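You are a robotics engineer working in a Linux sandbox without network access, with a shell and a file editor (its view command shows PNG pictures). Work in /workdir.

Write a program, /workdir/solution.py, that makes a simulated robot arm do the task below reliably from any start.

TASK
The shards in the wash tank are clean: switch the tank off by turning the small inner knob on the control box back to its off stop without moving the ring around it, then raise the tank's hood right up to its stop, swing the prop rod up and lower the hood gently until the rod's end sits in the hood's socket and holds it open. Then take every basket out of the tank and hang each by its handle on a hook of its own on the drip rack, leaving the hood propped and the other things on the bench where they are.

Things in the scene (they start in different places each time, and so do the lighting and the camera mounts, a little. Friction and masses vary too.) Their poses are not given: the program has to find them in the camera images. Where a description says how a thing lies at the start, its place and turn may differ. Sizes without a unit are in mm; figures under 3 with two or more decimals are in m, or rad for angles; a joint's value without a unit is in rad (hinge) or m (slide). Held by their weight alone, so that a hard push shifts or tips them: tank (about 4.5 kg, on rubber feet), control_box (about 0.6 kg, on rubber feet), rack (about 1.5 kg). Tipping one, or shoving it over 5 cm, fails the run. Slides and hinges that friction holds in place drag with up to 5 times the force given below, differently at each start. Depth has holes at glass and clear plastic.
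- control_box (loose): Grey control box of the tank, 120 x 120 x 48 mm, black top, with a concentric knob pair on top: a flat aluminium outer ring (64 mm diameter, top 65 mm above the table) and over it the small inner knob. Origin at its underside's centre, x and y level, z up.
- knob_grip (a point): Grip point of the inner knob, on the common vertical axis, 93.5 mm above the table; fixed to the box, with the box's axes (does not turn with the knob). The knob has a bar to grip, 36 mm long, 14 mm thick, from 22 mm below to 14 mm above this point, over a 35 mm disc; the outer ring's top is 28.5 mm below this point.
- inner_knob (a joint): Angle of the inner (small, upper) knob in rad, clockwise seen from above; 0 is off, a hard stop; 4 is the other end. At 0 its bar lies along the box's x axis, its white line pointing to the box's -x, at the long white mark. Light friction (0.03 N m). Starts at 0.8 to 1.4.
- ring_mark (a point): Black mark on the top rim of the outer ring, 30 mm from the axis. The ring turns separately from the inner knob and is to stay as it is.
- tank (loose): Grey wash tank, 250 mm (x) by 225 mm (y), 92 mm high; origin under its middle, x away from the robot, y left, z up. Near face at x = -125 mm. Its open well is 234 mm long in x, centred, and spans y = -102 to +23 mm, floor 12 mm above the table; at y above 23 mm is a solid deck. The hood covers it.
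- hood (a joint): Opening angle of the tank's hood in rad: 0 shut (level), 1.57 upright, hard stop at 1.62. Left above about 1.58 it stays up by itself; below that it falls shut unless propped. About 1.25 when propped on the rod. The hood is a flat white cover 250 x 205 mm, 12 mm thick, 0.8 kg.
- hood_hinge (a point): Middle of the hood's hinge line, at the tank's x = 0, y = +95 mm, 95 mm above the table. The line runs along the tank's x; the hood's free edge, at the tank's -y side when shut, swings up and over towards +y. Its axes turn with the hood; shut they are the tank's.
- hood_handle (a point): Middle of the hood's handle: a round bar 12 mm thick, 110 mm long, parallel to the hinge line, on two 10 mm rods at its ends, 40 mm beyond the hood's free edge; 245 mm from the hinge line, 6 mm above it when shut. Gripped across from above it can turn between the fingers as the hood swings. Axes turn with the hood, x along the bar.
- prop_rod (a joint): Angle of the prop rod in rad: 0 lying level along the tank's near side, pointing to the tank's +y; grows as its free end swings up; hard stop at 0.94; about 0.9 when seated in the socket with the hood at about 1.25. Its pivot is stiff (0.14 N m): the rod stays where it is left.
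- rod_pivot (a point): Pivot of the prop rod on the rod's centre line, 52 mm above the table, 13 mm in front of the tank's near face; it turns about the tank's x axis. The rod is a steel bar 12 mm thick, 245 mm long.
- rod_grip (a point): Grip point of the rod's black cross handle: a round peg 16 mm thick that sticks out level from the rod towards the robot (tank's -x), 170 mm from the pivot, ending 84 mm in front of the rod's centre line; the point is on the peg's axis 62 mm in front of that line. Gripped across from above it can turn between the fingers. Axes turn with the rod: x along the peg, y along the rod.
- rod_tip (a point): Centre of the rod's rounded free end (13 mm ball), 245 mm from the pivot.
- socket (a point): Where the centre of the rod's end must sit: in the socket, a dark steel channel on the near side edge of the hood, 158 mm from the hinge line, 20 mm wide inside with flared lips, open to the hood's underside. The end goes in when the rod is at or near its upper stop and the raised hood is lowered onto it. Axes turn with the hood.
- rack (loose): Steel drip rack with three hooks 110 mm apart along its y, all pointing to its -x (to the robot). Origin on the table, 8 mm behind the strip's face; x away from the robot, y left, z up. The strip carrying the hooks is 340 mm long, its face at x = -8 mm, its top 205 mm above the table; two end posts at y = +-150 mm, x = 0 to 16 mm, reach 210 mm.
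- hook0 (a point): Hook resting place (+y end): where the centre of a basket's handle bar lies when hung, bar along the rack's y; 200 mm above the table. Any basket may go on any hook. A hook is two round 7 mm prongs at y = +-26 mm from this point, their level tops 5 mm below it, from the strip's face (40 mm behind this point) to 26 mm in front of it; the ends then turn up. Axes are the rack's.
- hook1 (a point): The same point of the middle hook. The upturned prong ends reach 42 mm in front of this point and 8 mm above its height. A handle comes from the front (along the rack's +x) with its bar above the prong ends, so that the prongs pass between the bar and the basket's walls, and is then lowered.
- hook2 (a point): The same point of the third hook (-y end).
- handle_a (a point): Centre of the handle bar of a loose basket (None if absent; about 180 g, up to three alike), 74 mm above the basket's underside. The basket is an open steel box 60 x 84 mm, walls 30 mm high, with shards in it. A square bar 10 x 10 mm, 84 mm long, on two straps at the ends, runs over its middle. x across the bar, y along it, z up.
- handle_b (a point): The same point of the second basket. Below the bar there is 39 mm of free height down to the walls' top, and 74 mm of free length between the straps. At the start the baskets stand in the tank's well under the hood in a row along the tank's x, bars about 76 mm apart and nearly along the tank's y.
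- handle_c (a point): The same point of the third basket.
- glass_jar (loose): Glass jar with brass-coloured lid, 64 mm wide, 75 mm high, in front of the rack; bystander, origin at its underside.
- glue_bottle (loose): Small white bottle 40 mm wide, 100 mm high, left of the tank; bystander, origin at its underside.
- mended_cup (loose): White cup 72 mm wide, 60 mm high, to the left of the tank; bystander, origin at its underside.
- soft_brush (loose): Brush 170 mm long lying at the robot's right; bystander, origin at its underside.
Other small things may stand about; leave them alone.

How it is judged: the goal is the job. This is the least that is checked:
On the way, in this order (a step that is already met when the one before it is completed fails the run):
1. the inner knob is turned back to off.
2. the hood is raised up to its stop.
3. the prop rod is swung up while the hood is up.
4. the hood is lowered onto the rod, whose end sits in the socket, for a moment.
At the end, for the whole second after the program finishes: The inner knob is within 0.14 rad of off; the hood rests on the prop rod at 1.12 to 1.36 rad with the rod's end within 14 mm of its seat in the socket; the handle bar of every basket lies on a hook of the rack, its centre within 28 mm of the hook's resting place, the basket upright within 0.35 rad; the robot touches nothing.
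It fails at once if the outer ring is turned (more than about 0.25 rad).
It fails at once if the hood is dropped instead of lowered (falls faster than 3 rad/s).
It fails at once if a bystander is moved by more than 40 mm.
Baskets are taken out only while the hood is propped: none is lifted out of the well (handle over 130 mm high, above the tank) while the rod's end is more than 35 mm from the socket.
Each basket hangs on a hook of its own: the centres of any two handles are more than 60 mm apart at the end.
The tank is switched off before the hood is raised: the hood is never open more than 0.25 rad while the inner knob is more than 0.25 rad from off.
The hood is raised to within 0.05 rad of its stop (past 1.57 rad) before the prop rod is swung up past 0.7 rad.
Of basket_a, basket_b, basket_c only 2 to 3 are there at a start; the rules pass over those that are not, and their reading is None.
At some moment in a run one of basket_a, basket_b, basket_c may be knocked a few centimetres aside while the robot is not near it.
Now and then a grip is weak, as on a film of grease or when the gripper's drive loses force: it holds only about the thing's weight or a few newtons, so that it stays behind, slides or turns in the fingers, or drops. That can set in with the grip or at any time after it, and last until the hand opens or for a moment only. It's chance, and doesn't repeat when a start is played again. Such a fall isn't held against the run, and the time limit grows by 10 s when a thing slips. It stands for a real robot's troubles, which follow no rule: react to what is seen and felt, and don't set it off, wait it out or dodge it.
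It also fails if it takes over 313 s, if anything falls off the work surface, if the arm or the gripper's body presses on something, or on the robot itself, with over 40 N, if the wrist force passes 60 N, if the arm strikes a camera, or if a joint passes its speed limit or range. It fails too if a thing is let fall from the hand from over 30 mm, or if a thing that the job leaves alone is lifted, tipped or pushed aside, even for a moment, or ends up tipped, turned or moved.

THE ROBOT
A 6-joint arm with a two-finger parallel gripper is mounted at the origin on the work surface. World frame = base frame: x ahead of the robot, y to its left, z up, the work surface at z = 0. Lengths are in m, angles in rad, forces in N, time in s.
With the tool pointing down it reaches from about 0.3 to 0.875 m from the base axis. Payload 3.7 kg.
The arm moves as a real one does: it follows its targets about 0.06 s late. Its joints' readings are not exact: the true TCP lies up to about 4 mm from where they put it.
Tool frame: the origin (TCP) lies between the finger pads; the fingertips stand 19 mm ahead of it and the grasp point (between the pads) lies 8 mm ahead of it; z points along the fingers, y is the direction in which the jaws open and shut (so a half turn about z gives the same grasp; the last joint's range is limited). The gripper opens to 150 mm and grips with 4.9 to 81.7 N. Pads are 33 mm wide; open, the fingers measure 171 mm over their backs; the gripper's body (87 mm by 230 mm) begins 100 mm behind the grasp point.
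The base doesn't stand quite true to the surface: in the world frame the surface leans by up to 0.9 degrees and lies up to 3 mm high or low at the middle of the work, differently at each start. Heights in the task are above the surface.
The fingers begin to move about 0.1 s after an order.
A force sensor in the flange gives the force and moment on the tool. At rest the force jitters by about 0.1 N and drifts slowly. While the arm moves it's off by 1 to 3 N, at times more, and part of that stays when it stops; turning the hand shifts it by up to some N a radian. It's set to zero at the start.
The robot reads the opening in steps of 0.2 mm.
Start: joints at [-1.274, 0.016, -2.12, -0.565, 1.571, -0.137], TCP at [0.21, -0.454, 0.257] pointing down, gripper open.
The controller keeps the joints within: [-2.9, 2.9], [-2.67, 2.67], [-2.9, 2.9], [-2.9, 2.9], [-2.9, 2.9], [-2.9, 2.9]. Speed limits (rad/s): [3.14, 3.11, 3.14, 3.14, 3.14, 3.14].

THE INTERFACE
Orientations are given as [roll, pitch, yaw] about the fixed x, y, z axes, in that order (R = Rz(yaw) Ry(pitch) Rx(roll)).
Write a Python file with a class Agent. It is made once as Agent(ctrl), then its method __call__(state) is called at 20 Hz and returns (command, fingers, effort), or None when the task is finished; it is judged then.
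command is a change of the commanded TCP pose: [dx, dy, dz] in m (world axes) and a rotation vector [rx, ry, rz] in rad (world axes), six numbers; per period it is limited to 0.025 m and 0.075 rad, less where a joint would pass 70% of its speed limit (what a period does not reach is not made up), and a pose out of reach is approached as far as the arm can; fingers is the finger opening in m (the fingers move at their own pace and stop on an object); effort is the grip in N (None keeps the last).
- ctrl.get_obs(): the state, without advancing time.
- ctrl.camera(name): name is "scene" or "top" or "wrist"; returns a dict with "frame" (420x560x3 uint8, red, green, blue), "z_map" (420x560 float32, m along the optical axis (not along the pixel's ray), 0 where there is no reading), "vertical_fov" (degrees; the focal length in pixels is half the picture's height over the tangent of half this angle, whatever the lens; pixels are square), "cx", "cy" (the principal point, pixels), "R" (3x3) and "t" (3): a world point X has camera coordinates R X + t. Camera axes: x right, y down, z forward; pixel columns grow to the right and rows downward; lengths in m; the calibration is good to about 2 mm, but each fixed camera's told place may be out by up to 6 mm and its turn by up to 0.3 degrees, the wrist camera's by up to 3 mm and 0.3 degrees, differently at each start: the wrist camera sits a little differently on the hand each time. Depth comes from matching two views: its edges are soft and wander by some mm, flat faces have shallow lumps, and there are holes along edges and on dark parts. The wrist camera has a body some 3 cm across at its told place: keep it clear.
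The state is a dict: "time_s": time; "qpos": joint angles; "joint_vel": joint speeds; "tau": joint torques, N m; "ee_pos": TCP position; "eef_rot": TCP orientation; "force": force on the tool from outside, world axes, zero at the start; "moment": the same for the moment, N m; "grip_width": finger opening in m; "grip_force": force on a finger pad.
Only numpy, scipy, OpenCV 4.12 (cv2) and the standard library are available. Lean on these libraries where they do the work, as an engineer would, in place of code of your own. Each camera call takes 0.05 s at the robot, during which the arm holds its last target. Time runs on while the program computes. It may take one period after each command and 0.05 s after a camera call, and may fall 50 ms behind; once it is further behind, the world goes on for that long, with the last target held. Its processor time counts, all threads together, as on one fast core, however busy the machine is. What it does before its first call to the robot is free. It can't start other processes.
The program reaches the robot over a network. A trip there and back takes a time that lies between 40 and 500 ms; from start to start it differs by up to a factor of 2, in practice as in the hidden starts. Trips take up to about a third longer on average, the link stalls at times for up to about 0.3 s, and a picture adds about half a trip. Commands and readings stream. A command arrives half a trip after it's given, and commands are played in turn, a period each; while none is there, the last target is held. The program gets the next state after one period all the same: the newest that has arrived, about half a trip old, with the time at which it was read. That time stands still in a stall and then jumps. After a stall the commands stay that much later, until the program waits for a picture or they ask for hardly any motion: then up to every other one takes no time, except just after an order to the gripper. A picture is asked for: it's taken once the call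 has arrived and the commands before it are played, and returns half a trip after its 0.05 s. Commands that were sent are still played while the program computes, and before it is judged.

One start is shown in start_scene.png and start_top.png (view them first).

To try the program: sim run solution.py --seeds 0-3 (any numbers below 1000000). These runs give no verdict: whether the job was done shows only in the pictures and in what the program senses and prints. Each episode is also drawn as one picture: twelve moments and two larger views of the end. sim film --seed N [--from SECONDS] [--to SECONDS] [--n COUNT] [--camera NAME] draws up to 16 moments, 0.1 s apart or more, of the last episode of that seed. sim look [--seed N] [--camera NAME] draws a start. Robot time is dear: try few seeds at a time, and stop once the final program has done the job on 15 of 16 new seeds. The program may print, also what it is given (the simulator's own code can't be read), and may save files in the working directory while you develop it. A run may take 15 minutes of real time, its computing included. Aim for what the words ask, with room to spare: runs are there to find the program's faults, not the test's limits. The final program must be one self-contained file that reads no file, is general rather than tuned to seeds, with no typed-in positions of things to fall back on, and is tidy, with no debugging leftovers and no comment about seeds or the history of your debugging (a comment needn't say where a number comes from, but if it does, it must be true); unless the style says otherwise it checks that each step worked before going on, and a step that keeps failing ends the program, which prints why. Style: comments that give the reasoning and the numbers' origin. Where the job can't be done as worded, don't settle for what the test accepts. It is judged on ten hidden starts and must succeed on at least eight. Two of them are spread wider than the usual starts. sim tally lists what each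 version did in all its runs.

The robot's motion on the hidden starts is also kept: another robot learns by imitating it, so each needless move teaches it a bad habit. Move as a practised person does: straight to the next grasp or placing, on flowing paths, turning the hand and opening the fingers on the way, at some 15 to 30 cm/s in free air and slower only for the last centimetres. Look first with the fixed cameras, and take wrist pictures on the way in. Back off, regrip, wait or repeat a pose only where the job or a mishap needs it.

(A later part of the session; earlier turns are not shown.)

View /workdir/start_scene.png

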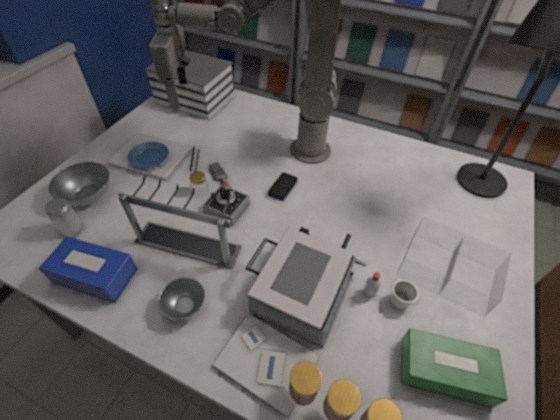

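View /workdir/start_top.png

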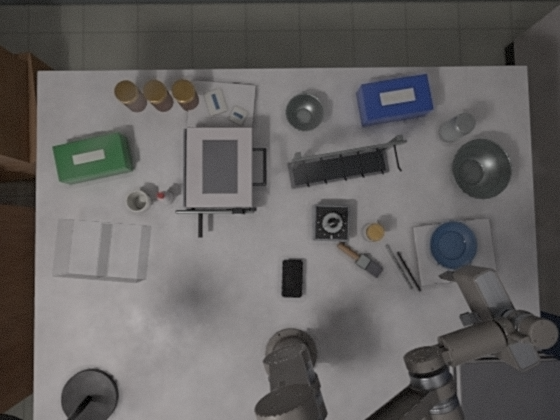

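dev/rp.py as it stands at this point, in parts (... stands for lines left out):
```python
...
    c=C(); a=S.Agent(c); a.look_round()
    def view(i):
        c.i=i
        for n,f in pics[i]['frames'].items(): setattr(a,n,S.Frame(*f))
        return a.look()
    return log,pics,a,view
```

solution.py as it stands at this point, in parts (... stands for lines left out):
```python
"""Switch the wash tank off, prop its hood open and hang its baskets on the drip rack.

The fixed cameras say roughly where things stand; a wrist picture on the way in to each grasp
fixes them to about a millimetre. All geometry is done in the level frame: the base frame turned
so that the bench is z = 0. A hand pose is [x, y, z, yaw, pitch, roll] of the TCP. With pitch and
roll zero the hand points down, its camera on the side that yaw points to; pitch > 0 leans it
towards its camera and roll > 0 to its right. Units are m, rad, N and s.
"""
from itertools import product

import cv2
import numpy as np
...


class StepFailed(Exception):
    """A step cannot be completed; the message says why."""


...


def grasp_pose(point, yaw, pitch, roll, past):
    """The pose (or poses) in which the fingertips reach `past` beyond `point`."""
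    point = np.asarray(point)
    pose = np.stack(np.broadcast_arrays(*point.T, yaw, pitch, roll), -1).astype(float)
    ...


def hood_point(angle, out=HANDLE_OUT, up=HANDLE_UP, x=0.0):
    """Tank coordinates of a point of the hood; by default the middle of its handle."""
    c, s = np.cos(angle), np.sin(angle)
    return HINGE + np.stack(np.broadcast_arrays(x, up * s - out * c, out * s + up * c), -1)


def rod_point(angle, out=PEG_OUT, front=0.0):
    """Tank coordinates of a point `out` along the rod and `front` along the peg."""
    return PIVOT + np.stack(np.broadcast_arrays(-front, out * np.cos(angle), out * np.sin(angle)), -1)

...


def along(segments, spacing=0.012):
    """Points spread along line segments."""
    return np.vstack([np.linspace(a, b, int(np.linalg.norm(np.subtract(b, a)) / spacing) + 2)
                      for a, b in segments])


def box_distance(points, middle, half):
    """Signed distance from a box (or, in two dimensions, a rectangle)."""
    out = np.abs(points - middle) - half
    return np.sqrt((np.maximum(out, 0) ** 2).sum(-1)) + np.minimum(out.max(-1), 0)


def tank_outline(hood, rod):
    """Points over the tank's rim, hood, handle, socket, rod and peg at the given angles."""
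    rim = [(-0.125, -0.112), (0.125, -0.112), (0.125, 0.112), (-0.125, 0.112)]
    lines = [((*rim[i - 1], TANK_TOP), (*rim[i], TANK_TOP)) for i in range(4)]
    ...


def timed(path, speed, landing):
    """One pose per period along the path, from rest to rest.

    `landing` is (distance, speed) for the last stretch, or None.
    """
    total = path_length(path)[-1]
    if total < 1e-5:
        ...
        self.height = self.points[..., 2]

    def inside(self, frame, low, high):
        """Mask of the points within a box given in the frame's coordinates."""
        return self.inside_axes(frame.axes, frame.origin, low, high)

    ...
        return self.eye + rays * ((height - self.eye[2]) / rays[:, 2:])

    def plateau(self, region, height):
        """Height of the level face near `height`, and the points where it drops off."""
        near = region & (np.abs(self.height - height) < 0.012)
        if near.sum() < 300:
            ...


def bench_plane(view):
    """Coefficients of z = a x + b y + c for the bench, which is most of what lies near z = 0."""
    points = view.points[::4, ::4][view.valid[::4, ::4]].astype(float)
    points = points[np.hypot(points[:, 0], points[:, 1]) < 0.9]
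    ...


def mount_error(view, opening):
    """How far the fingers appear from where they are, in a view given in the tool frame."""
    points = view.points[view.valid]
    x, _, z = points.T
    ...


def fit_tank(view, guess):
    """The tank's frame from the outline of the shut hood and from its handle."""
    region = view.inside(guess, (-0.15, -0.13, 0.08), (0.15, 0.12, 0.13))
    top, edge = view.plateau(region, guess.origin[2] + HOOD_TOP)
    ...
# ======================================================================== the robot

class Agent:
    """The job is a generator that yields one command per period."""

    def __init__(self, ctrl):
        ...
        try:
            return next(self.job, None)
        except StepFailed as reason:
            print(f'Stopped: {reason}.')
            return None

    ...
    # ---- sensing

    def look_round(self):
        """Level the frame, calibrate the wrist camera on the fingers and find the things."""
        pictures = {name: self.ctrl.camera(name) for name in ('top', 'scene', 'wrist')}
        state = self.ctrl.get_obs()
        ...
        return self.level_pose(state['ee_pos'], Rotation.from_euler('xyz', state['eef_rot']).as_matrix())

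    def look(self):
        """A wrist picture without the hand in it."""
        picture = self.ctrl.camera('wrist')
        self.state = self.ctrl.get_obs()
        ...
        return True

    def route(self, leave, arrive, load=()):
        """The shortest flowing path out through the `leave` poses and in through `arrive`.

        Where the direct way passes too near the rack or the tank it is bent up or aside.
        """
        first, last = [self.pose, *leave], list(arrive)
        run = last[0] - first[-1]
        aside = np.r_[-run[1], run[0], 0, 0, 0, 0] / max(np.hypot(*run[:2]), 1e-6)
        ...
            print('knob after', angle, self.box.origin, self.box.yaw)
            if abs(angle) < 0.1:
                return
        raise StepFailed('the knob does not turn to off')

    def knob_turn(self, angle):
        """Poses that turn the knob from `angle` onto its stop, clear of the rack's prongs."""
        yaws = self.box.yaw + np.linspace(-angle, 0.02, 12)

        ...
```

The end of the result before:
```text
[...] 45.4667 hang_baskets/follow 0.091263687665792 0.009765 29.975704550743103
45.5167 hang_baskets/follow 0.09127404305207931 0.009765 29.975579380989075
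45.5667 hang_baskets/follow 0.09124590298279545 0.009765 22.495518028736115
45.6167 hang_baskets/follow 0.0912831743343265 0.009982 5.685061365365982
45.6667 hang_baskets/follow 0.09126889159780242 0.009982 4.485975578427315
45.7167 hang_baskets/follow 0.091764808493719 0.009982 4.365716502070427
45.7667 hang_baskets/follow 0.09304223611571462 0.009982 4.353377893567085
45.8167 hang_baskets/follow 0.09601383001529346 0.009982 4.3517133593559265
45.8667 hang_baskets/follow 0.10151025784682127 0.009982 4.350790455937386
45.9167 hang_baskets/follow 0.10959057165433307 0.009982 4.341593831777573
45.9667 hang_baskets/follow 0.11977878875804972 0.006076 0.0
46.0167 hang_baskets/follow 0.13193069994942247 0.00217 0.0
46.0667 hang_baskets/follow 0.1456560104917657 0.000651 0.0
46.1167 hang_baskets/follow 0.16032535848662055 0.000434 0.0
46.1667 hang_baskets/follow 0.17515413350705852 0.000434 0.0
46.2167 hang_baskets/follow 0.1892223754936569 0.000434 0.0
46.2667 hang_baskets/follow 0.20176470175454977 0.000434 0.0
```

```bash
cd /workdir; python3 - <<'E'
import sys; sys.path.insert(0,'/workdir/dev')
from rp import *
log,pics,a,view=load('c3ad')
print([(i,p['where']) for i,p in enumerate(pics)])
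L=[]
for i in (10,13,16):
    v=view(i)
    for b in S.baskets_in_well(v,a.tank): L.append(b.local(v.points[v.inside(b,(-.037,-.05,-.08),(.037,.05,.02))]))
L=np.vstack(L)
H=[]
for i in (11,14):
    v=view(i); p=v.pose; b=S.Frame(p[:3]+S.hand_axes(p)[:,2]*.003,p[3]+np.pi/2); H.append(b.local(v.points[v.inside(b,(-.037,-.05,-.08),(.037,.05,.02))]))
im=np.full((1400,2100,3),255,np.uint8); im[::60]=(255,200,200)
for r,Q in enumerate((L,np.vstack(H))):
    for c,(i,j,o) in enumerate(((0,2,180),(1,2,180),(0,1,360))):
        for k in range(-5,6): im[:,c*700+350+k*60]=(255,200,200) if k else (0,200,0)
        im[r*720+o,c*700:c*700+700]=(0,200,0)
        im[np.clip(r*720+o-Q[:,j]*6000,0,1399).astype(int),(c*700+350+Q[:,i]*6000).astype(int)]=0
cv2.imwrite('dev/b.png',im)
cv2.imwrite('dev/a.png',np.hstack([cv2.resize(np.clip(pics[i]['frame'][y:y+190,x:x+w,::-1]*1.5,0,255).astype('u1'),None,fx=4,fy=4,interpolation=2) for i,x,y,w in ((10,140,80,300),(14,220,110,130))]))
E
```

View /workdir/dev/a.png

View /workdir/dev/b.png

```text
[(0, 'look_round'), (1, 'look_round'), (2, 'look_round'), (3, 'switch_off/look'), (4, 'switch_off/look'), (5, 'raise_hood/look'), (6, 'raise_hood/look'), (7, 'raise_rod/look'), (8, 'raise_rod/look'), (9, 'lower_hood/look'), (10, 'hang_baskets/look'), (11, 'hang_baskets/look'), (12, 'hang_baskets/look'), (13, 'hang_baskets/look'), (14, 'hang_baskets/look'), (15, 'hang_baskets/look'), (16, 'hang_baskets/look'), (17, 'hang_baskets/look'), (18, 'hang_baskets/look'), (19, ''), (20, '')]
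```

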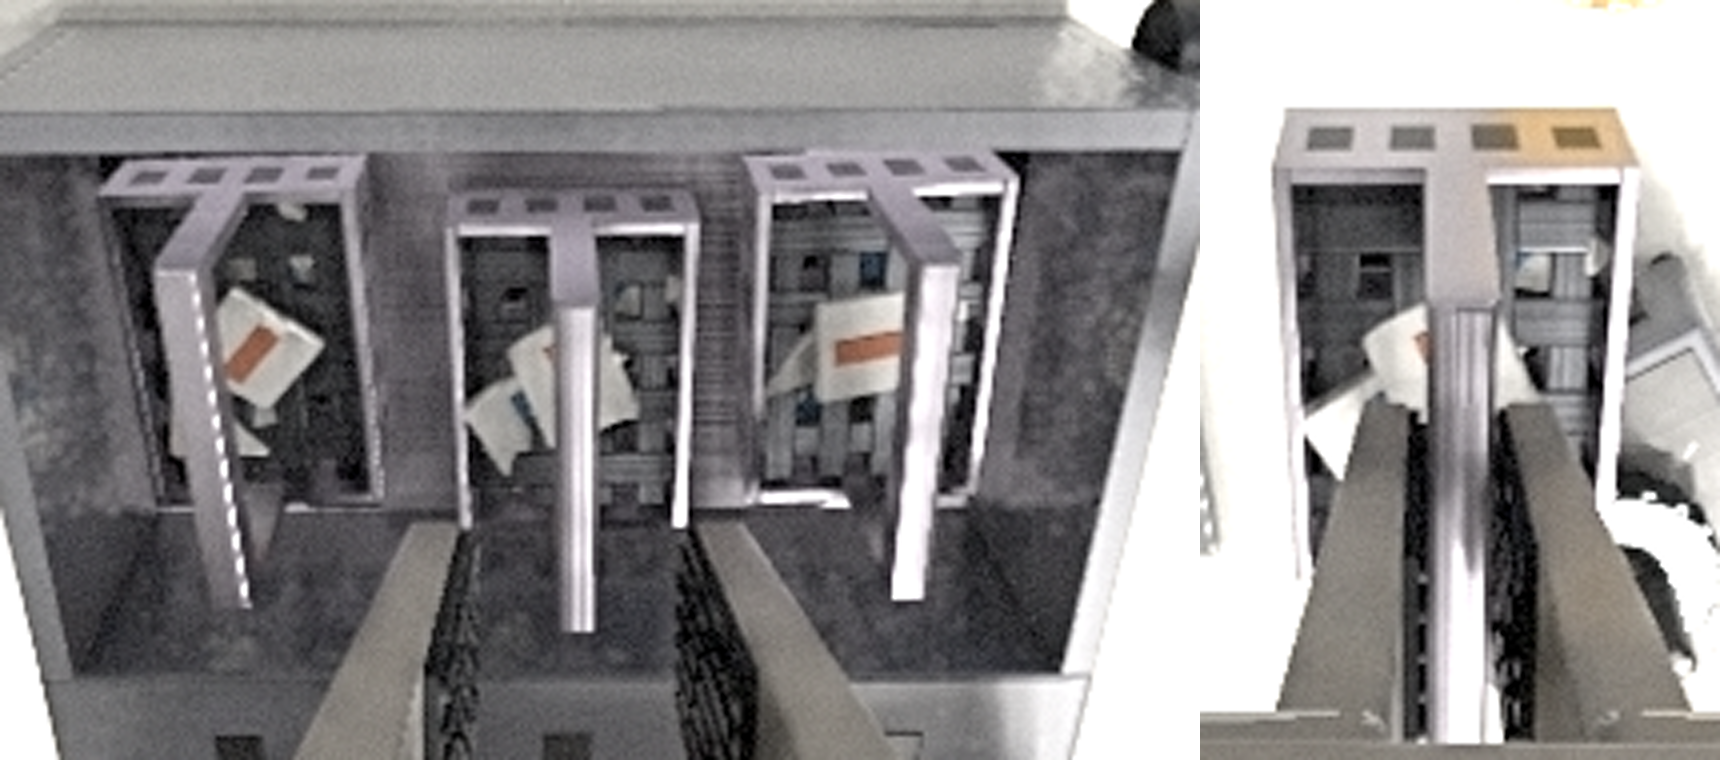

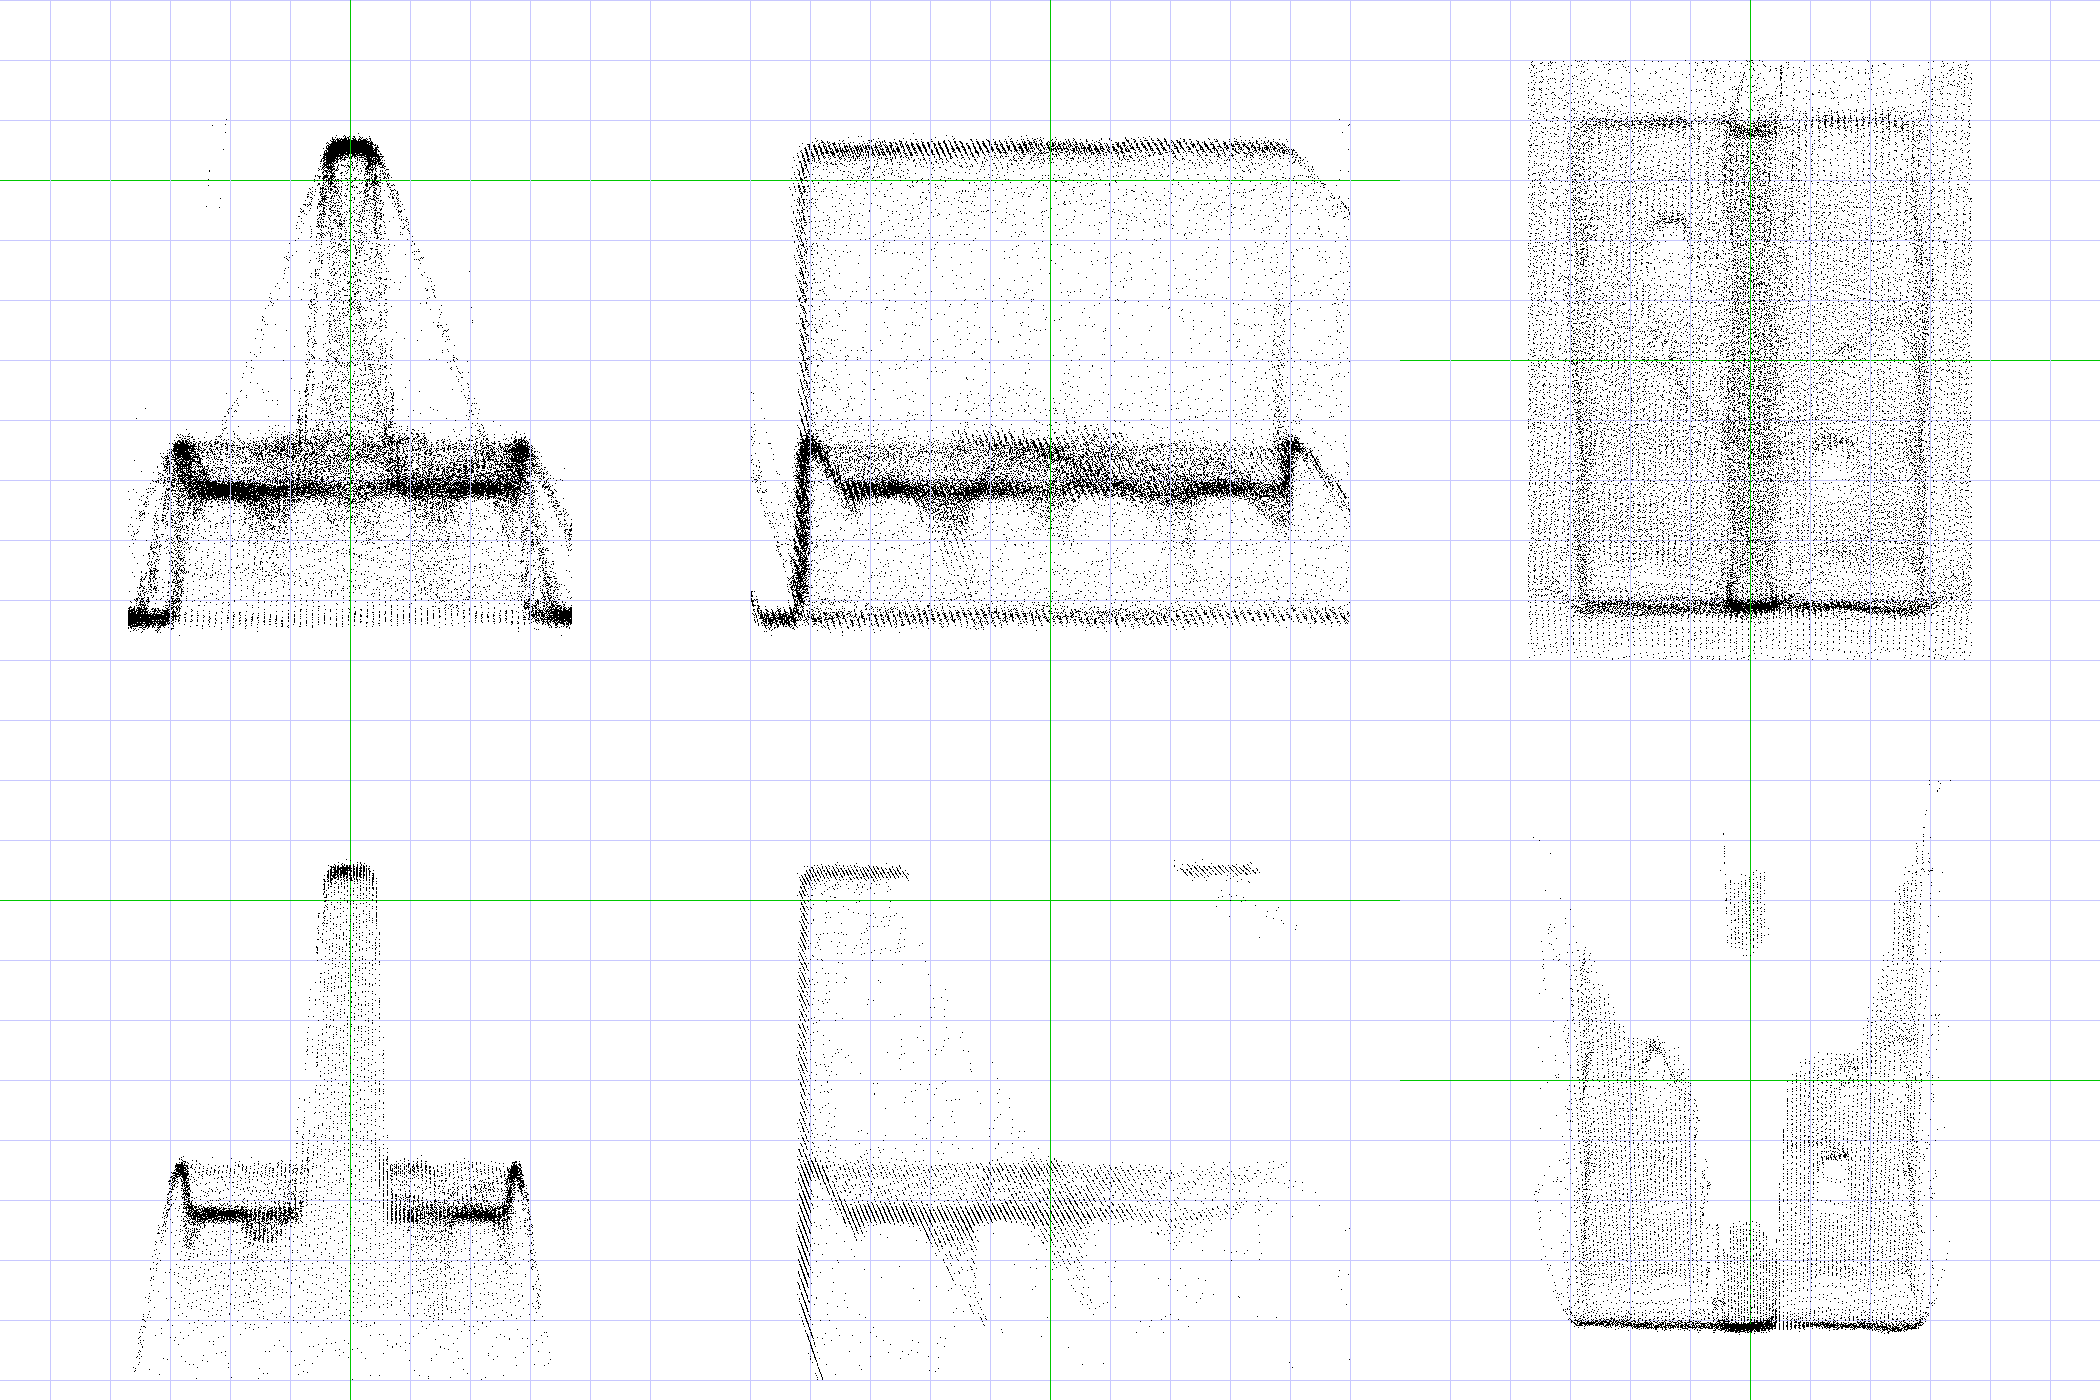

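```bash
cd /workdir; cp solution.py dev/v1.py; cat > solution.py <<'E'
"""Switch the wash tank off, prop its hood open and hang its baskets on the drip rack.

The top camera says roughly where things stand; a wrist picture on the way in to a grasp fixes
them to a millimetre or two, and another as the fingers open shows whether the step worked.

All geometry is done in the level frame: the base frame turned so that the bench is z = 0.
A hand pose is [x, y, z, yaw, pitch, roll] of the TCP. With pitch and roll zero the hand points
down, its camera on the side that yaw points to; pitch > 0 leans it towards its camera and
roll > 0 to the right of that. Units are m, rad, N and s.
"""
from itertools import product

import cv2
import numpy as np
from scipy.optimize import least_squares
from scipy.spatial import cKDTree
from scipy.spatial.transform import Rotation

cv2.setNumThreads(1)        # the time of all threads counts, so more of them gain nothing

# ---- Sizes: from the task's description unless marked as measured ----
BOX_SIDE, BOX_TOP = 0.120, 0.048
KNOB_GRIP, KNOB_TOP, KNOB_THICK = 0.0935, 0.1075, 0.014
KNOB_START = 1.1                            # middle of the range the knob starts in

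HINGE = np.array([0.0, 0.095, 0.095])
HOOD_SIZE, HOOD_TOP = np.array([0.250, 0.205]), 0.107
HOOD_MIDDLE = np.array([0.0, HINGE[1] - HOOD_SIZE[1] / 2, 0.0])
HOOD_STOP, HOOD_PROPPED = 1.62, 1.25
HANDLE_OUT, HANDLE_UP, HANDLE_THICK = 0.245, 0.006, 0.012
PIVOT = np.array([-0.138, -0.110, 0.052])   # its y is measured in wrist pictures
ROD_LENGTH, ROD_STOP, ROD_SEATED = 0.245, 0.94, 0.90
PEG_OUT, PEG_THICK = 0.170, 0.016
WELL_LOW, WELL_HIGH = np.array([-0.117, -0.102]), np.array([0.117, 0.023])
TANK_TOP, WELL_FLOOR = 0.092, 0.012

HOOKS = np.array([[-0.048, y, 0.200] for y in (0.110, 0.0, -0.110)])
PRONG_RADIUS, PRONG_BELOW = 0.0035, 0.0085  # a prong's axis lies this far below a hung bar's
# Over the prong ends the bar must ride at least 13 mm above its resting height, and with more
# than 32 mm the basket's wall meets the prongs. This is the middle.
HOOK_OVER = 0.0225
BAR_HEIGHT, BAR_LENGTH, BAR_THICK = 0.074, 0.084, 0.010

# Solids are lists of boxes (middle, half size). The basket's origin is the middle of its bar;
# the straps' width, the walls' thickness and the level of the shards are measured.
BASKET = [((0, 0, 0), (0.005, 0.042, 0.005)), ((0, 0, -0.0625), (0.030, 0.042, 0.0115)),
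          *[box for s in (-1, 1) for box in (((0, s * 0.0395, -0.0245), (0.0055, 0.0025, 0.0195)),
                                             ((s * 0.0285, 0, -0.0475), (0.0015, 0.042, 0.0035)),
                                             ((0, s * 0.0405, -0.0475), (0.027, 0.0015, 0.0035)))]]
BASKET_BULK = [((0, 0, -0.0195), (0.006, 0.042, 0.0245)), ((0, 0, -0.059), (0.030, 0.042, 0.015))]
BASKET_BOUNDS = np.array([[-0.030, -0.042, -0.074], [0.030, 0.042, 0.005]])

FINGERTIP = 0.019
# The hand in the tool frame. The body's depth, the bracket and the wrist are estimates.
HAND = [((0.0, 0.0, -0.137), (0.0435, 0.115, 0.045)),       # body
        ((0.060, -0.005, -0.187), (0.030, 0.020, 0.020)),   # camera and bracket
        ((0.0, 0.0, -0.245), (0.050, 0.050, 0.065))]        # wrist
# The arm's links, fitted to logged joint angles and TCP poses.
SHOULDER_HEIGHT, UPPER_ARM, FOREARM = 0.2746, 0.4156, 0.3268
ARM_OFFSET, WRIST_LINK, WRIST_TO_TCP = 0.0682, 0.2126, 0.2578

# ---- Motion ----
PERIOD = 0.05
CRUISE, ACCEL = 0.28, 0.8
LANDING = (0.010, 0.08)                     # the last 10 mm to a grasp go at 8 cm/s at most
# One radian counts as 0.22 m of path, so at cruising speed the hand turns 0.064 rad a period,
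# inside the controller's 0.075.
POSE_METRIC = np.array([1, 1, 1, 0.22, 0.22, 0.22])
UP = np.array([0, 0, 1.0, 0, 0, 0])
# Leaning this far from the hood takes the hand's body past the prop rod and the hood's handle.
BASKET_LEAN = 0.3
TRIES = 5

CELL = 0.005                                # grid of the plan views


class StepFailed(Exception):
    """A step cannot be completed; the message says why."""


# ======================================================================== geometry

def wrap(angle, period=2 * np.pi):
    return (angle + period / 2) % period - period / 2


class Frame:
    """A place and a set of axes (the matrix's columns)."""

    def __init__(self, origin, axes):
        self.origin, self.axes = np.array(origin, float), np.asarray(axes, float)

    @property
    def yaw(self):
        return np.arctan2(self.axes[1, 0], self.axes[0, 0])

    @property
    def tilt(self):
        return np.arccos(np.clip(self.axes[2, 2], -1, 1))

    def world(self, points):
        return np.asarray(points) @ self.axes.T + self.origin

    def local(self, points):
        return (np.asarray(points) - self.origin) @ self.axes

    def __matmul__(self, other):
        return Frame(self.world(other.origin), self.axes @ other.axes)

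    def inverse(self):
        return Frame(-self.origin @ self.axes, self.axes.T)

    def moved(self, shift, turn=0.0):
        """This upright frame, shifted and turned about the vertical."""
        return upright(self.origin + shift, self.yaw + turn)


def upright(origin, yaw):
    c, s = np.cos(yaw), np.sin(yaw)
    return Frame(origin, [[c, -s, 0], [s, c, 0], [0, 0, 1]])


def hand_axes(pose):
    return Rotation.from_euler('xyz', np.asarray(pose)[..., [5, 4, 3]] + [np.pi, 0, 0]).as_matrix()


def hand_frame(pose):
    return Frame(pose[:3], hand_axes(pose))


def hand_pose(frame):
    """The pose of a tool frame, with the yaw that the last joint reaches without a full turn."""
    roll, pitch, yaw = Rotation.from_matrix(frame.axes * [1, -1, -1]).as_euler('xyz')
    bearing = np.arctan2(frame.origin[1], frame.origin[0])
    return np.r_[frame.origin, bearing + wrap(yaw - bearing), pitch, roll]


def backed_off(pose, distance):
    pose = np.array(pose)
    pose[..., :3] -= distance * hand_axes(pose)[..., 2]
    return pose


def grasp_pose(point, yaw, pitch, roll, past):
    """The pose (or poses) in which the fingertips reach `past` beyond `point`."""
    pose = np.stack(np.broadcast_arrays(*np.asarray(point, float).T, yaw, pitch, roll), -1)
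    return backed_off(pose, FINGERTIP - past)


def hood_point(angle, out=HANDLE_OUT, up=HANDLE_UP, x=0.0):
    """Tank coordinates of a point of the hood; by default the middle of its handle."""
    c, s = np.cos(angle), np.sin(angle)
    return HINGE + np.stack(np.broadcast_arrays(x, up * s - out * c, out * s + up * c), -1)


def rod_point(angle, out=PEG_OUT, front=0.0):
    """Tank coordinates of a point `out` along the rod and `front` along the peg."""
    return PIVOT + np.stack(np.broadcast_arrays(-front, out * np.cos(angle), out * np.sin(angle)), -1)


def prong_lines():
    """Axes of the prongs in the rack's frame: a level and an upturned piece each."""
    lines = []
    for hook, side in product(HOOKS, (-0.026, 0.026)):
        root, bend, tip = (hook + [x, side, z] for x, z in
                           ((0.040, -PRONG_BELOW), (-0.026, -PRONG_BELOW),
                            (PRONG_RADIUS - 0.042, 0.008 - PRONG_RADIUS)))
        lines += [(root, bend), (bend, tip)]
    return np.array(lines)


PRONGS = prong_lines()


def along(lines, spacing):
    """Points spread along line segments."""
    return np.vstack([np.linspace(a, b, int(np.linalg.norm(np.subtract(b, a)) / spacing) + 2)
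                      for a, b in lines])


def line_distance(points, lines):
    """Distance of each point from the nearest of the line segments."""
    start, run = lines[:, 0], lines[:, 1] - lines[:, 0]
    offset = points[:, None] - start
    share = np.clip((offset * run).sum(-1) / (run * run).sum(-1), 0, 1)
    return np.sqrt(((offset - share[..., None] * run) ** 2).sum(-1).min(1))


def box_distance(points, middle, half):
    """Signed distance from a box (or, in two dimensions, a rectangle)."""
    out = np.abs(points - middle) - half
    return np.sqrt((np.maximum(out, 0) ** 2).sum(-1)) + np.minimum(out.max(-1), 0)


def surface(boxes, spacing):
    """Points over the outside of a solid, and their normals."""
    points, normals = [], []
    for (middle, half), axis, side in product(boxes, range(3), (-1, 1)):
        counts = np.ceil(2 * np.array(half) / spacing).astype(int)
        ticks = [h * ((2 * np.arange(n) + 1) / n - 1) for h, n in zip(half, counts)]
        ticks[axis] = [side * half[axis]]
        face = np.stack(np.meshgrid(*ticks), -1).reshape(-1, 3) + middle
        normal = side * np.eye(3)[axis]
        face = face[np.all([box_distance(face + 1e-4 * normal, *box) > 0 for box in boxes], 0)]
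        points.append(face)
        normals.append(np.tile(normal, (len(face), 1)))
    return np.vstack(points), np.vstack(normals)


BASKET_SKIN, BASKET_NORMALS = surface(BASKET, 0.003)
BASKET_OUTLINE = surface(BASKET_BULK, 0.03)[0]
# What the hand has to stay clear of: prongs, strip (its lower edge is measured) and posts.
RACK_OUTLINE = along([*(PRONGS + [0, 0, PRONG_RADIUS]),
                      *[((-0.008, -0.17, z), (-0.008, 0.17, z)) for z in (0.180, 0.205)],
                      *[((x, y, 0.02), (x, y, 0.210)) for x, y in product((0, 0.016), (-0.155, 0.155))]], 0.012)


def tank_outline(hood, rod):
    """Points over the tank's rim, hood, handle, socket, rod and peg at the given angles."""
    rim = [(-0.125, -0.112), (0.125, -0.112), (0.125, 0.112), (-0.125, 0.112)]
    lines = [((*rim[i - 1], TANK_TOP), (*rim[i], TANK_TOP)) for i in range(4)]
    for x in np.linspace(-0.125, 0.125, 5):
        lines.append((hood_point(hood, 0, 0, x), hood_point(hood, HOOD_SIZE[1], 0, x)))
    for out, up, x in ((HOOD_SIZE[1], 0, 0.125), (HOOD_SIZE[1], 0.012, 0.125),
                       (HANDLE_OUT, 0, 0.06), (HANDLE_OUT + 0.006, HANDLE_UP, 0.06)):
        lines.append((hood_point(hood, out, up, -x), hood_point(hood, out, up, x)))
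    for up in (-0.025, 0.012):      # the socket with its lips, estimated from pictures
        lines.append((hood_point(hood, 0.135, up, -0.150), hood_point(hood, 0.180, up, -0.150)))
    top = np.array([0, 0, PEG_THICK / 2])
    lines += [(PIVOT + top, rod_point(rod, ROD_LENGTH) + top),
              (rod_point(rod) + top, rod_point(rod, front=0.084) + top)]
    return along(lines, 0.018)


def fingers(opening):
    return [((0, side * (opening / 2 + 0.005), -0.037), (0.0165, 0.0055, 0.056)) for side in (-1, 1)]


def clearance(poses, points, boxes, mount=None):
    """Least distance between the points and boxes that ride on the hand, over all the poses.

    The boxes are given in the tool frame, or else in the frame `mount` within it.
    """
    origins, axes = poses[:, :3], hand_axes(poses)
    if mount:
        origins, axes = origins + axes @ mount.origin, axes @ mount.axes
    local = np.ascontiguousarray(((points - origins[:, None]) @ axes).transpose(2, 0, 1), np.float32)
    return min(np.sqrt(sum(np.maximum(np.abs(c - float(m)) - float(h), 0) ** 2
                           for c, m, h in zip(local, middle, half)).min()) for middle, half in boxes)


def in_reach(poses):
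    """Whether the elbow and the last joint keep 0.15 rad from their limits, the arm is not quite
    stretched, and the forearm's end stays well above the things on the bench."""
    axes = hand_axes(poses)
    wrist = poses[:, :3] - WRIST_TO_TCP * axes[..., 2]
    radius = np.maximum(np.hypot(wrist[:, 0], wrist[:, 1]), ARM_OFFSET)
    base = np.arctan2(wrist[:, 1], wrist[:, 0]) - np.arcsin(ARM_OFFSET / radius)
    sideways = np.stack([-np.sin(base), np.cos(base), np.zeros_like(base)], -1)
    link = np.cross(axes[..., 2], sideways)
    link /= np.linalg.norm(link, axis=1, keepdims=True)
    forearm_end = wrist - WRIST_LINK * link - ARM_OFFSET * sideways
    span2 = ((forearm_end - [0, 0, SHOULDER_HEIGHT]) ** 2).sum(1)
    cos_elbow = (span2 - UPPER_ARM ** 2 - FOREARM ** 2) / (2 * UPPER_ARM * FOREARM)
    cos_last = (link * axes[..., 0]).sum(1)
    return bool(np.all((cos_elbow > np.cos(2.75)) & (cos_elbow < np.cos(0.3)) & (cos_last > np.cos(2.75))
                       & (np.abs(base - poses[:, 3]) < np.pi) & (forearm_end[:, 2] > 0.19)))


def first_clear(options, wanted, task):
    """Of (choice, poses, room) options, where room(poses) is a clearance: the first choice that
    is in reach and has the wanted clearance, or else the roomiest."""
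    best, most = None, 0.0
    for choice, poses, room in options:
        if not in_reach(poses):
            continue
        gap = room(poses)
        if gap >= wanted:
            return choice
        if gap > most + 0.001:
            best, most = choice, gap
    if best is None:
        raise StepFailed(f'the hand has no room to {task}')
    return best


# ======================================================================== paths

def path_length(path):
    return np.r_[0, np.cumsum(np.linalg.norm(np.diff(path, axis=0) * POSE_METRIC, axis=1))]


def sample(path, where, scale):
    return np.stack([np.interp(where, scale, column) for column in path.T], -1)


def rounded(corners, straight_out=0.4, straight_in=0.4):
    """A path from the first pose to the last that sweeps past the others in parabolas.

    The bends take all the room there is, except for a share of the first and of the last leg,
    which stay straight for getting clear of one thing and for closing in on the next.
    """
    corners = np.asarray(corners)
    t = np.linspace(0, 1, 40)[:, None]
    pieces = [corners[:1]]
    for i in range(1, len(corners) - 1):
        corner = corners[i]
        enter = corner + (corners[i - 1] - corner) * (1 - straight_out if i == 1 else 0.5)
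        leave = corner + (corners[i + 1] - corner) * (1 - straight_in if i == len(corners) - 2 else 0.5)
        pieces.append((1 - t) ** 2 * enter + 2 * t * (1 - t) * corner + t ** 2 * leave)
    return np.vstack(pieces + [corners[-1:]])


def timed(path, speed, landing):
    """One pose per period along the path, from rest to rest.

    `landing` is (distance, speed) for the last stretch, or None.
    """
    length = path_length(path)
    if length[-1] < 1e-4:
        return path[-1:]
    s = np.linspace(0, length[-1], max(int(length[-1] / 0.003), 8) + 1)
    step, points = s[1], sample(path, s, length)
    heading = np.gradient(points * POSE_METRIC, step, axis=0)
    curvature = np.linalg.norm(np.gradient(heading, step, axis=0), axis=1)
    speed2 = np.minimum(speed ** 2, 1.5 * ACCEL / np.maximum(curvature, 1e-6))
    if landing:
        speed2 = np.where(s > s[-1] - landing[0], np.minimum(speed2, landing[1] ** 2), speed2)
    speed2[[0, -1]] = 0
    ramp = 2 * ACCEL * s        # by how much the squared speed may change along the path
    speed2 = np.minimum.accumulate(speed2 - ramp) + ramp
    speed2 = np.minimum.accumulate((speed2 + ramp)[::-1])[::-1] - ramp
    v = np.sqrt(np.maximum(speed2, 0))
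    clock = np.r_[0, np.cumsum(2 * step / (v[1:] + v[:-1]))]
    progress = np.interp(np.arange(0, clock[-1] / PERIOD + 3) * PERIOD, clock, s)
    return sample(points, np.convolve(progress, [0.25, 0.5, 0.25], 'valid'), s)


# ======================================================================== seeing

def grown(mask, pixels):
    return cv2.dilate(mask.astype(np.uint8), np.ones((2 * pixels + 1,) * 2, np.uint8)) > 0


def filled(mask, pixels):
    return ~grown(~grown(mask, pixels), pixels)


def thinned(points, most):
    return np.asarray(points[::len(points) // most + 1], float)


def camera_frame(picture):
    return Frame(picture['t'], picture['R']).inverse()


class View:
    """A picture's depth as a grid of points, in the frame in which `camera` is given."""

    def __init__(self, picture, camera):
        self.camera, self.depth = camera, picture['z_map']
        rows, cols = self.depth.shape
        self.focal = rows / 2 / np.tan(np.radians(picture['vertical_fov']) / 2)
        self.centre = np.array([picture['cx'], picture['cy']])
        rays = np.ones((rows, cols, 3), np.float32)
        rays[..., 0] = (np.arange(cols) - self.centre[0]) / self.focal
        rays[..., 1] = ((np.arange(rows) - self.centre[1]) / self.focal)[:, None]
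        self.rays = cv2.transform(rays, camera.axes)
        self.points = self.rays * self.depth[..., None] + camera.origin.astype(np.float32)
        self.height = self.points[..., 2]
        self.valid = self.depth > 0

    def inside(self, frame, low, high):
        """Mask of the points within a box given in the frame's coordinates."""
        back = frame.inverse()
        local = cv2.transform(self.points, np.c_[back.axes, back.origin])
        return (cv2.inRange(local, tuple(map(float, low)), tuple(map(float, high))) > 0) & self.valid

    def hide(self, frame, boxes, margin):
        """Drop the points on a solid, and the soft edge around them."""
        own = np.zeros_like(self.valid)
        for middle, half in boxes:
            own |= self.inside(frame, np.subtract(middle, half) - margin, np.add(middle, half) + margin)
        self.valid &= ~grown(own, 3)

    def solid(self):
        """Mask without the points that soft edges leave in mid-air, where the depth jumps."""
        kernel = np.ones((3, 3), np.uint8)
        nearest = cv2.erode(np.where(self.depth > 0, self.depth, np.float32(9)), kernel)
        return self.valid & (cv2.dilate(self.depth, kernel) - nearest < 0.02 * self.depth)

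    def on_plane(self, mask, height):
        """Where the masked pixels' rays meet a level plane; this is free of the depth's noise."""
        rays = self.rays[mask].astype(float)
        return self.camera.origin + rays * ((height - self.camera.origin[2]) / rays[:, 2:])

    def plateau(self, region, height):
        """Height of the level face near `height`, and the points where it drops off."""
        near = region & (np.abs(self.height - height) < 0.012)
        if near.sum() < 300:
            return height, np.zeros((0, 3))
        height = float(np.median(self.height[near]))
        face = filled(region & (np.abs(self.height - height) < 0.005), 2)
        edge = face & grown(~face, 1) & grown(self.valid & (self.height < height - 0.012), 4)
        return height, self.on_plane(edge, height)

    def sees_past(self, points):
        """Share of the points that cannot be solid, because the camera sees beyond them."""
        local = self.camera.local(points)
        pixels = np.round(local[:, :2] / local[:, 2:] * self.focal + self.centre).astype(int)
        col, row = np.clip(pixels, 0, np.array(self.depth.shape[::-1]) - 1).T
        return np.mean(self.depth[row, col] > local[:, 2] + 0.008)


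def bench_plane(view):
    """Coefficients of z = a x + b y + c for the bench, which is most of what lies near z = 0."""
    points = view.points[::4, ::4][view.valid[::4, ::4]].astype(float)
    points = points[np.hypot(points[:, 0], points[:, 1]) < 0.9]
    terms, plane = np.c_[points[:, :2], np.ones(len(points))], np.zeros(3)
    for band in (0.03, 0.012, 0.006, 0.004, 0.003):
        near = np.abs(points[:, 2] - terms @ plane) < band
        plane = np.linalg.lstsq(terms[near], points[near, 2], rcond=None)[0]
    return plane


def levelling(plane, anchor):
    """The transform that takes the plane to z = 0, exactly so under the point `anchor`."""
    axes = Rotation.from_rotvec([-plane[1], plane[0], 0]).as_matrix()
    return Frame((0, 0, -(axes @ anchor)[2]), axes)


def mount_error(view, opening):
    """How far the fingers appear from where they are, in a view given in the tool frame."""
    x, y, z = view.points[view.valid].T
    errors = []
    for side in (-1, 1):
        out = side * y - opening / 2
        pad = (np.abs(out) < 0.006) & (np.abs(x) < 0.011) & (z > -0.035) & (z < 0.005)
        if pad.sum() < 50:
            continue
        face = np.median(out[pad])
        out = out - face
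        flank = (out > 0.003) & (out < 0.008) & (np.abs(x - 0.0165) < 0.006) & (z > -0.075) & (z < -0.01)
        # The pad stands proud of the finger; on average that step shows 45.5 mm behind the TCP.
        step = (out > 0.0008) & (out < 0.002) & (np.abs(x) < 0.01) & (np.abs(z + 0.0455) < 0.008)
        if min(flank.sum(), step.sum()) >= 10:
            errors.append([np.median(x[flank]) - 0.0165, side * face, np.median(z[step]) + 0.0455])
    return np.clip(np.mean(errors, 0), -0.004, 0.004) if errors else np.zeros(3)


class Plan:
    """The bench from above: the greatest height in each cell, zero where nothing was seen."""
    CORNER, SHAPE = np.array([-0.1, -1.1]), (250, 440)     # takes in all the arm can reach

    def __init__(self, points):
        self.height = np.zeros(self.SHAPE, np.float32)
        np.maximum.at(self.height, self.cells(points), points[:, 2].astype(np.float32))

    def cells(self, points):
        index = np.round((points[:, :2] - self.CORNER) / CELL).astype(int)
        return tuple(np.clip(index, 0, np.array(self.SHAPE) - 1).T)

    def places(self, rows, cols):
        return np.c_[self.CORNER + np.c_[rows, cols] * CELL, self.height[rows, cols]]


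def match_plan(points, rectangles, yaws, name):
    """The frame in which a plan-view template best fits the points.

    The template is a list of (middle, size, weight) rectangles, later ones painted over earlier.
    """
    plan = Plan(points)
    taken = (plan.height > 0).astype(np.float32)
    half = int(max(np.hypot(*(np.abs(m) + np.divide(s, 2))) for m, s, _ in rectangles) / CELL) + 1
    grid = np.mgrid[-half:half + 1, -half:half + 1, :1].reshape(3, -1).T * CELL

    def match(yaw):
        local = upright((0, 0, 0), yaw).local(grid)[:, :2]
        template = np.zeros(len(grid), np.float32)
        for middle, size, weight in rectangles:
            cover = np.clip(0.5 - (np.abs(local - middle) - np.divide(size, 2)).max(1) / CELL, 0, 1)
            template += cover * (weight - template)
        scores = cv2.matchTemplate(taken, template.reshape(2 * half + 1, -1), cv2.TM_CCORR)
        _, score, _, (col, row) = cv2.minMaxLoc(scores)
        return score / template.clip(0).sum(), yaw, *plan.places(row + half, col + half)[0, :2]

    rough = max(map(match, yaws))[1]
    score, yaw, x, y = max(map(match, rough + (yaws[1] - yaws[0]) * np.linspace(-0.6, 0.6, 7)))
    if score < 0.15:
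        raise StepFailed(f'the top camera does not show the {name}')
    return upright((x, y, 0), yaw)


def survey(points):
    """Rough frames of the box, the tank and the rack, each from its own layer of the points."""
    def layer(low, high):
        return points[(points[:, 2] > low) & (points[:, 2] < high)]

    yaws = np.arange(-1.0, 1.01, 0.1)       # the tank's rod and the rack's hooks face the robot
    hood = match_plan(layer(0.096, 0.118),
                      [((0, 0), HOOD_SIZE + 0.05, -1), ((0, 0), HOOD_SIZE + 0.005, 1)], yaws, 'tank')
    # The box shows as a square with a hole where its knobs rise above the layer.
    box = match_plan(layer(0.039, 0.058),
                     [((0, 0), (0.16, 0.16), -1), ((0, 0), (0.122, 0.122), 1), ((0, 0), (0.05, 0.05), -2)],
                     yaws[2:-2], 'control box')
    # The rack shows as its strip and posts; the thin dark prongs in front show only in part.
    rack = match_plan(layer(0.175, 0.222),
                      [((0.02, 0), (0.07, 0.42), -1), ((-0.05, 0), (0.08, 0.29), 0.03),
                       ((-0.004, 0), (0.012, 0.34), 1),
                       ((0.005, 0.15), (0.022, 0.022), 1), ((0.005, -0.15), (0.022, 0.022), 1)], yaws, 'rack')
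    return box, upright(hood.world(-HOOD_MIDDLE), hood.yaw), rack


def robust_fit(residuals, count):
    """Parameters near zero that minimise the residuals, heeding stray points less at each pass,
    and the share of the points that then fit."""
    x = np.zeros(count)
    for scale in (0.004, 0.001):
        result = least_squares(residuals, x, loss='cauchy', f_scale=scale, xtol=1e-3, ftol=1e-3, max_nfev=15)
        x = result.x
    return x, np.mean(np.abs(result.fun) < 0.003)


def fit_box(view, guess):
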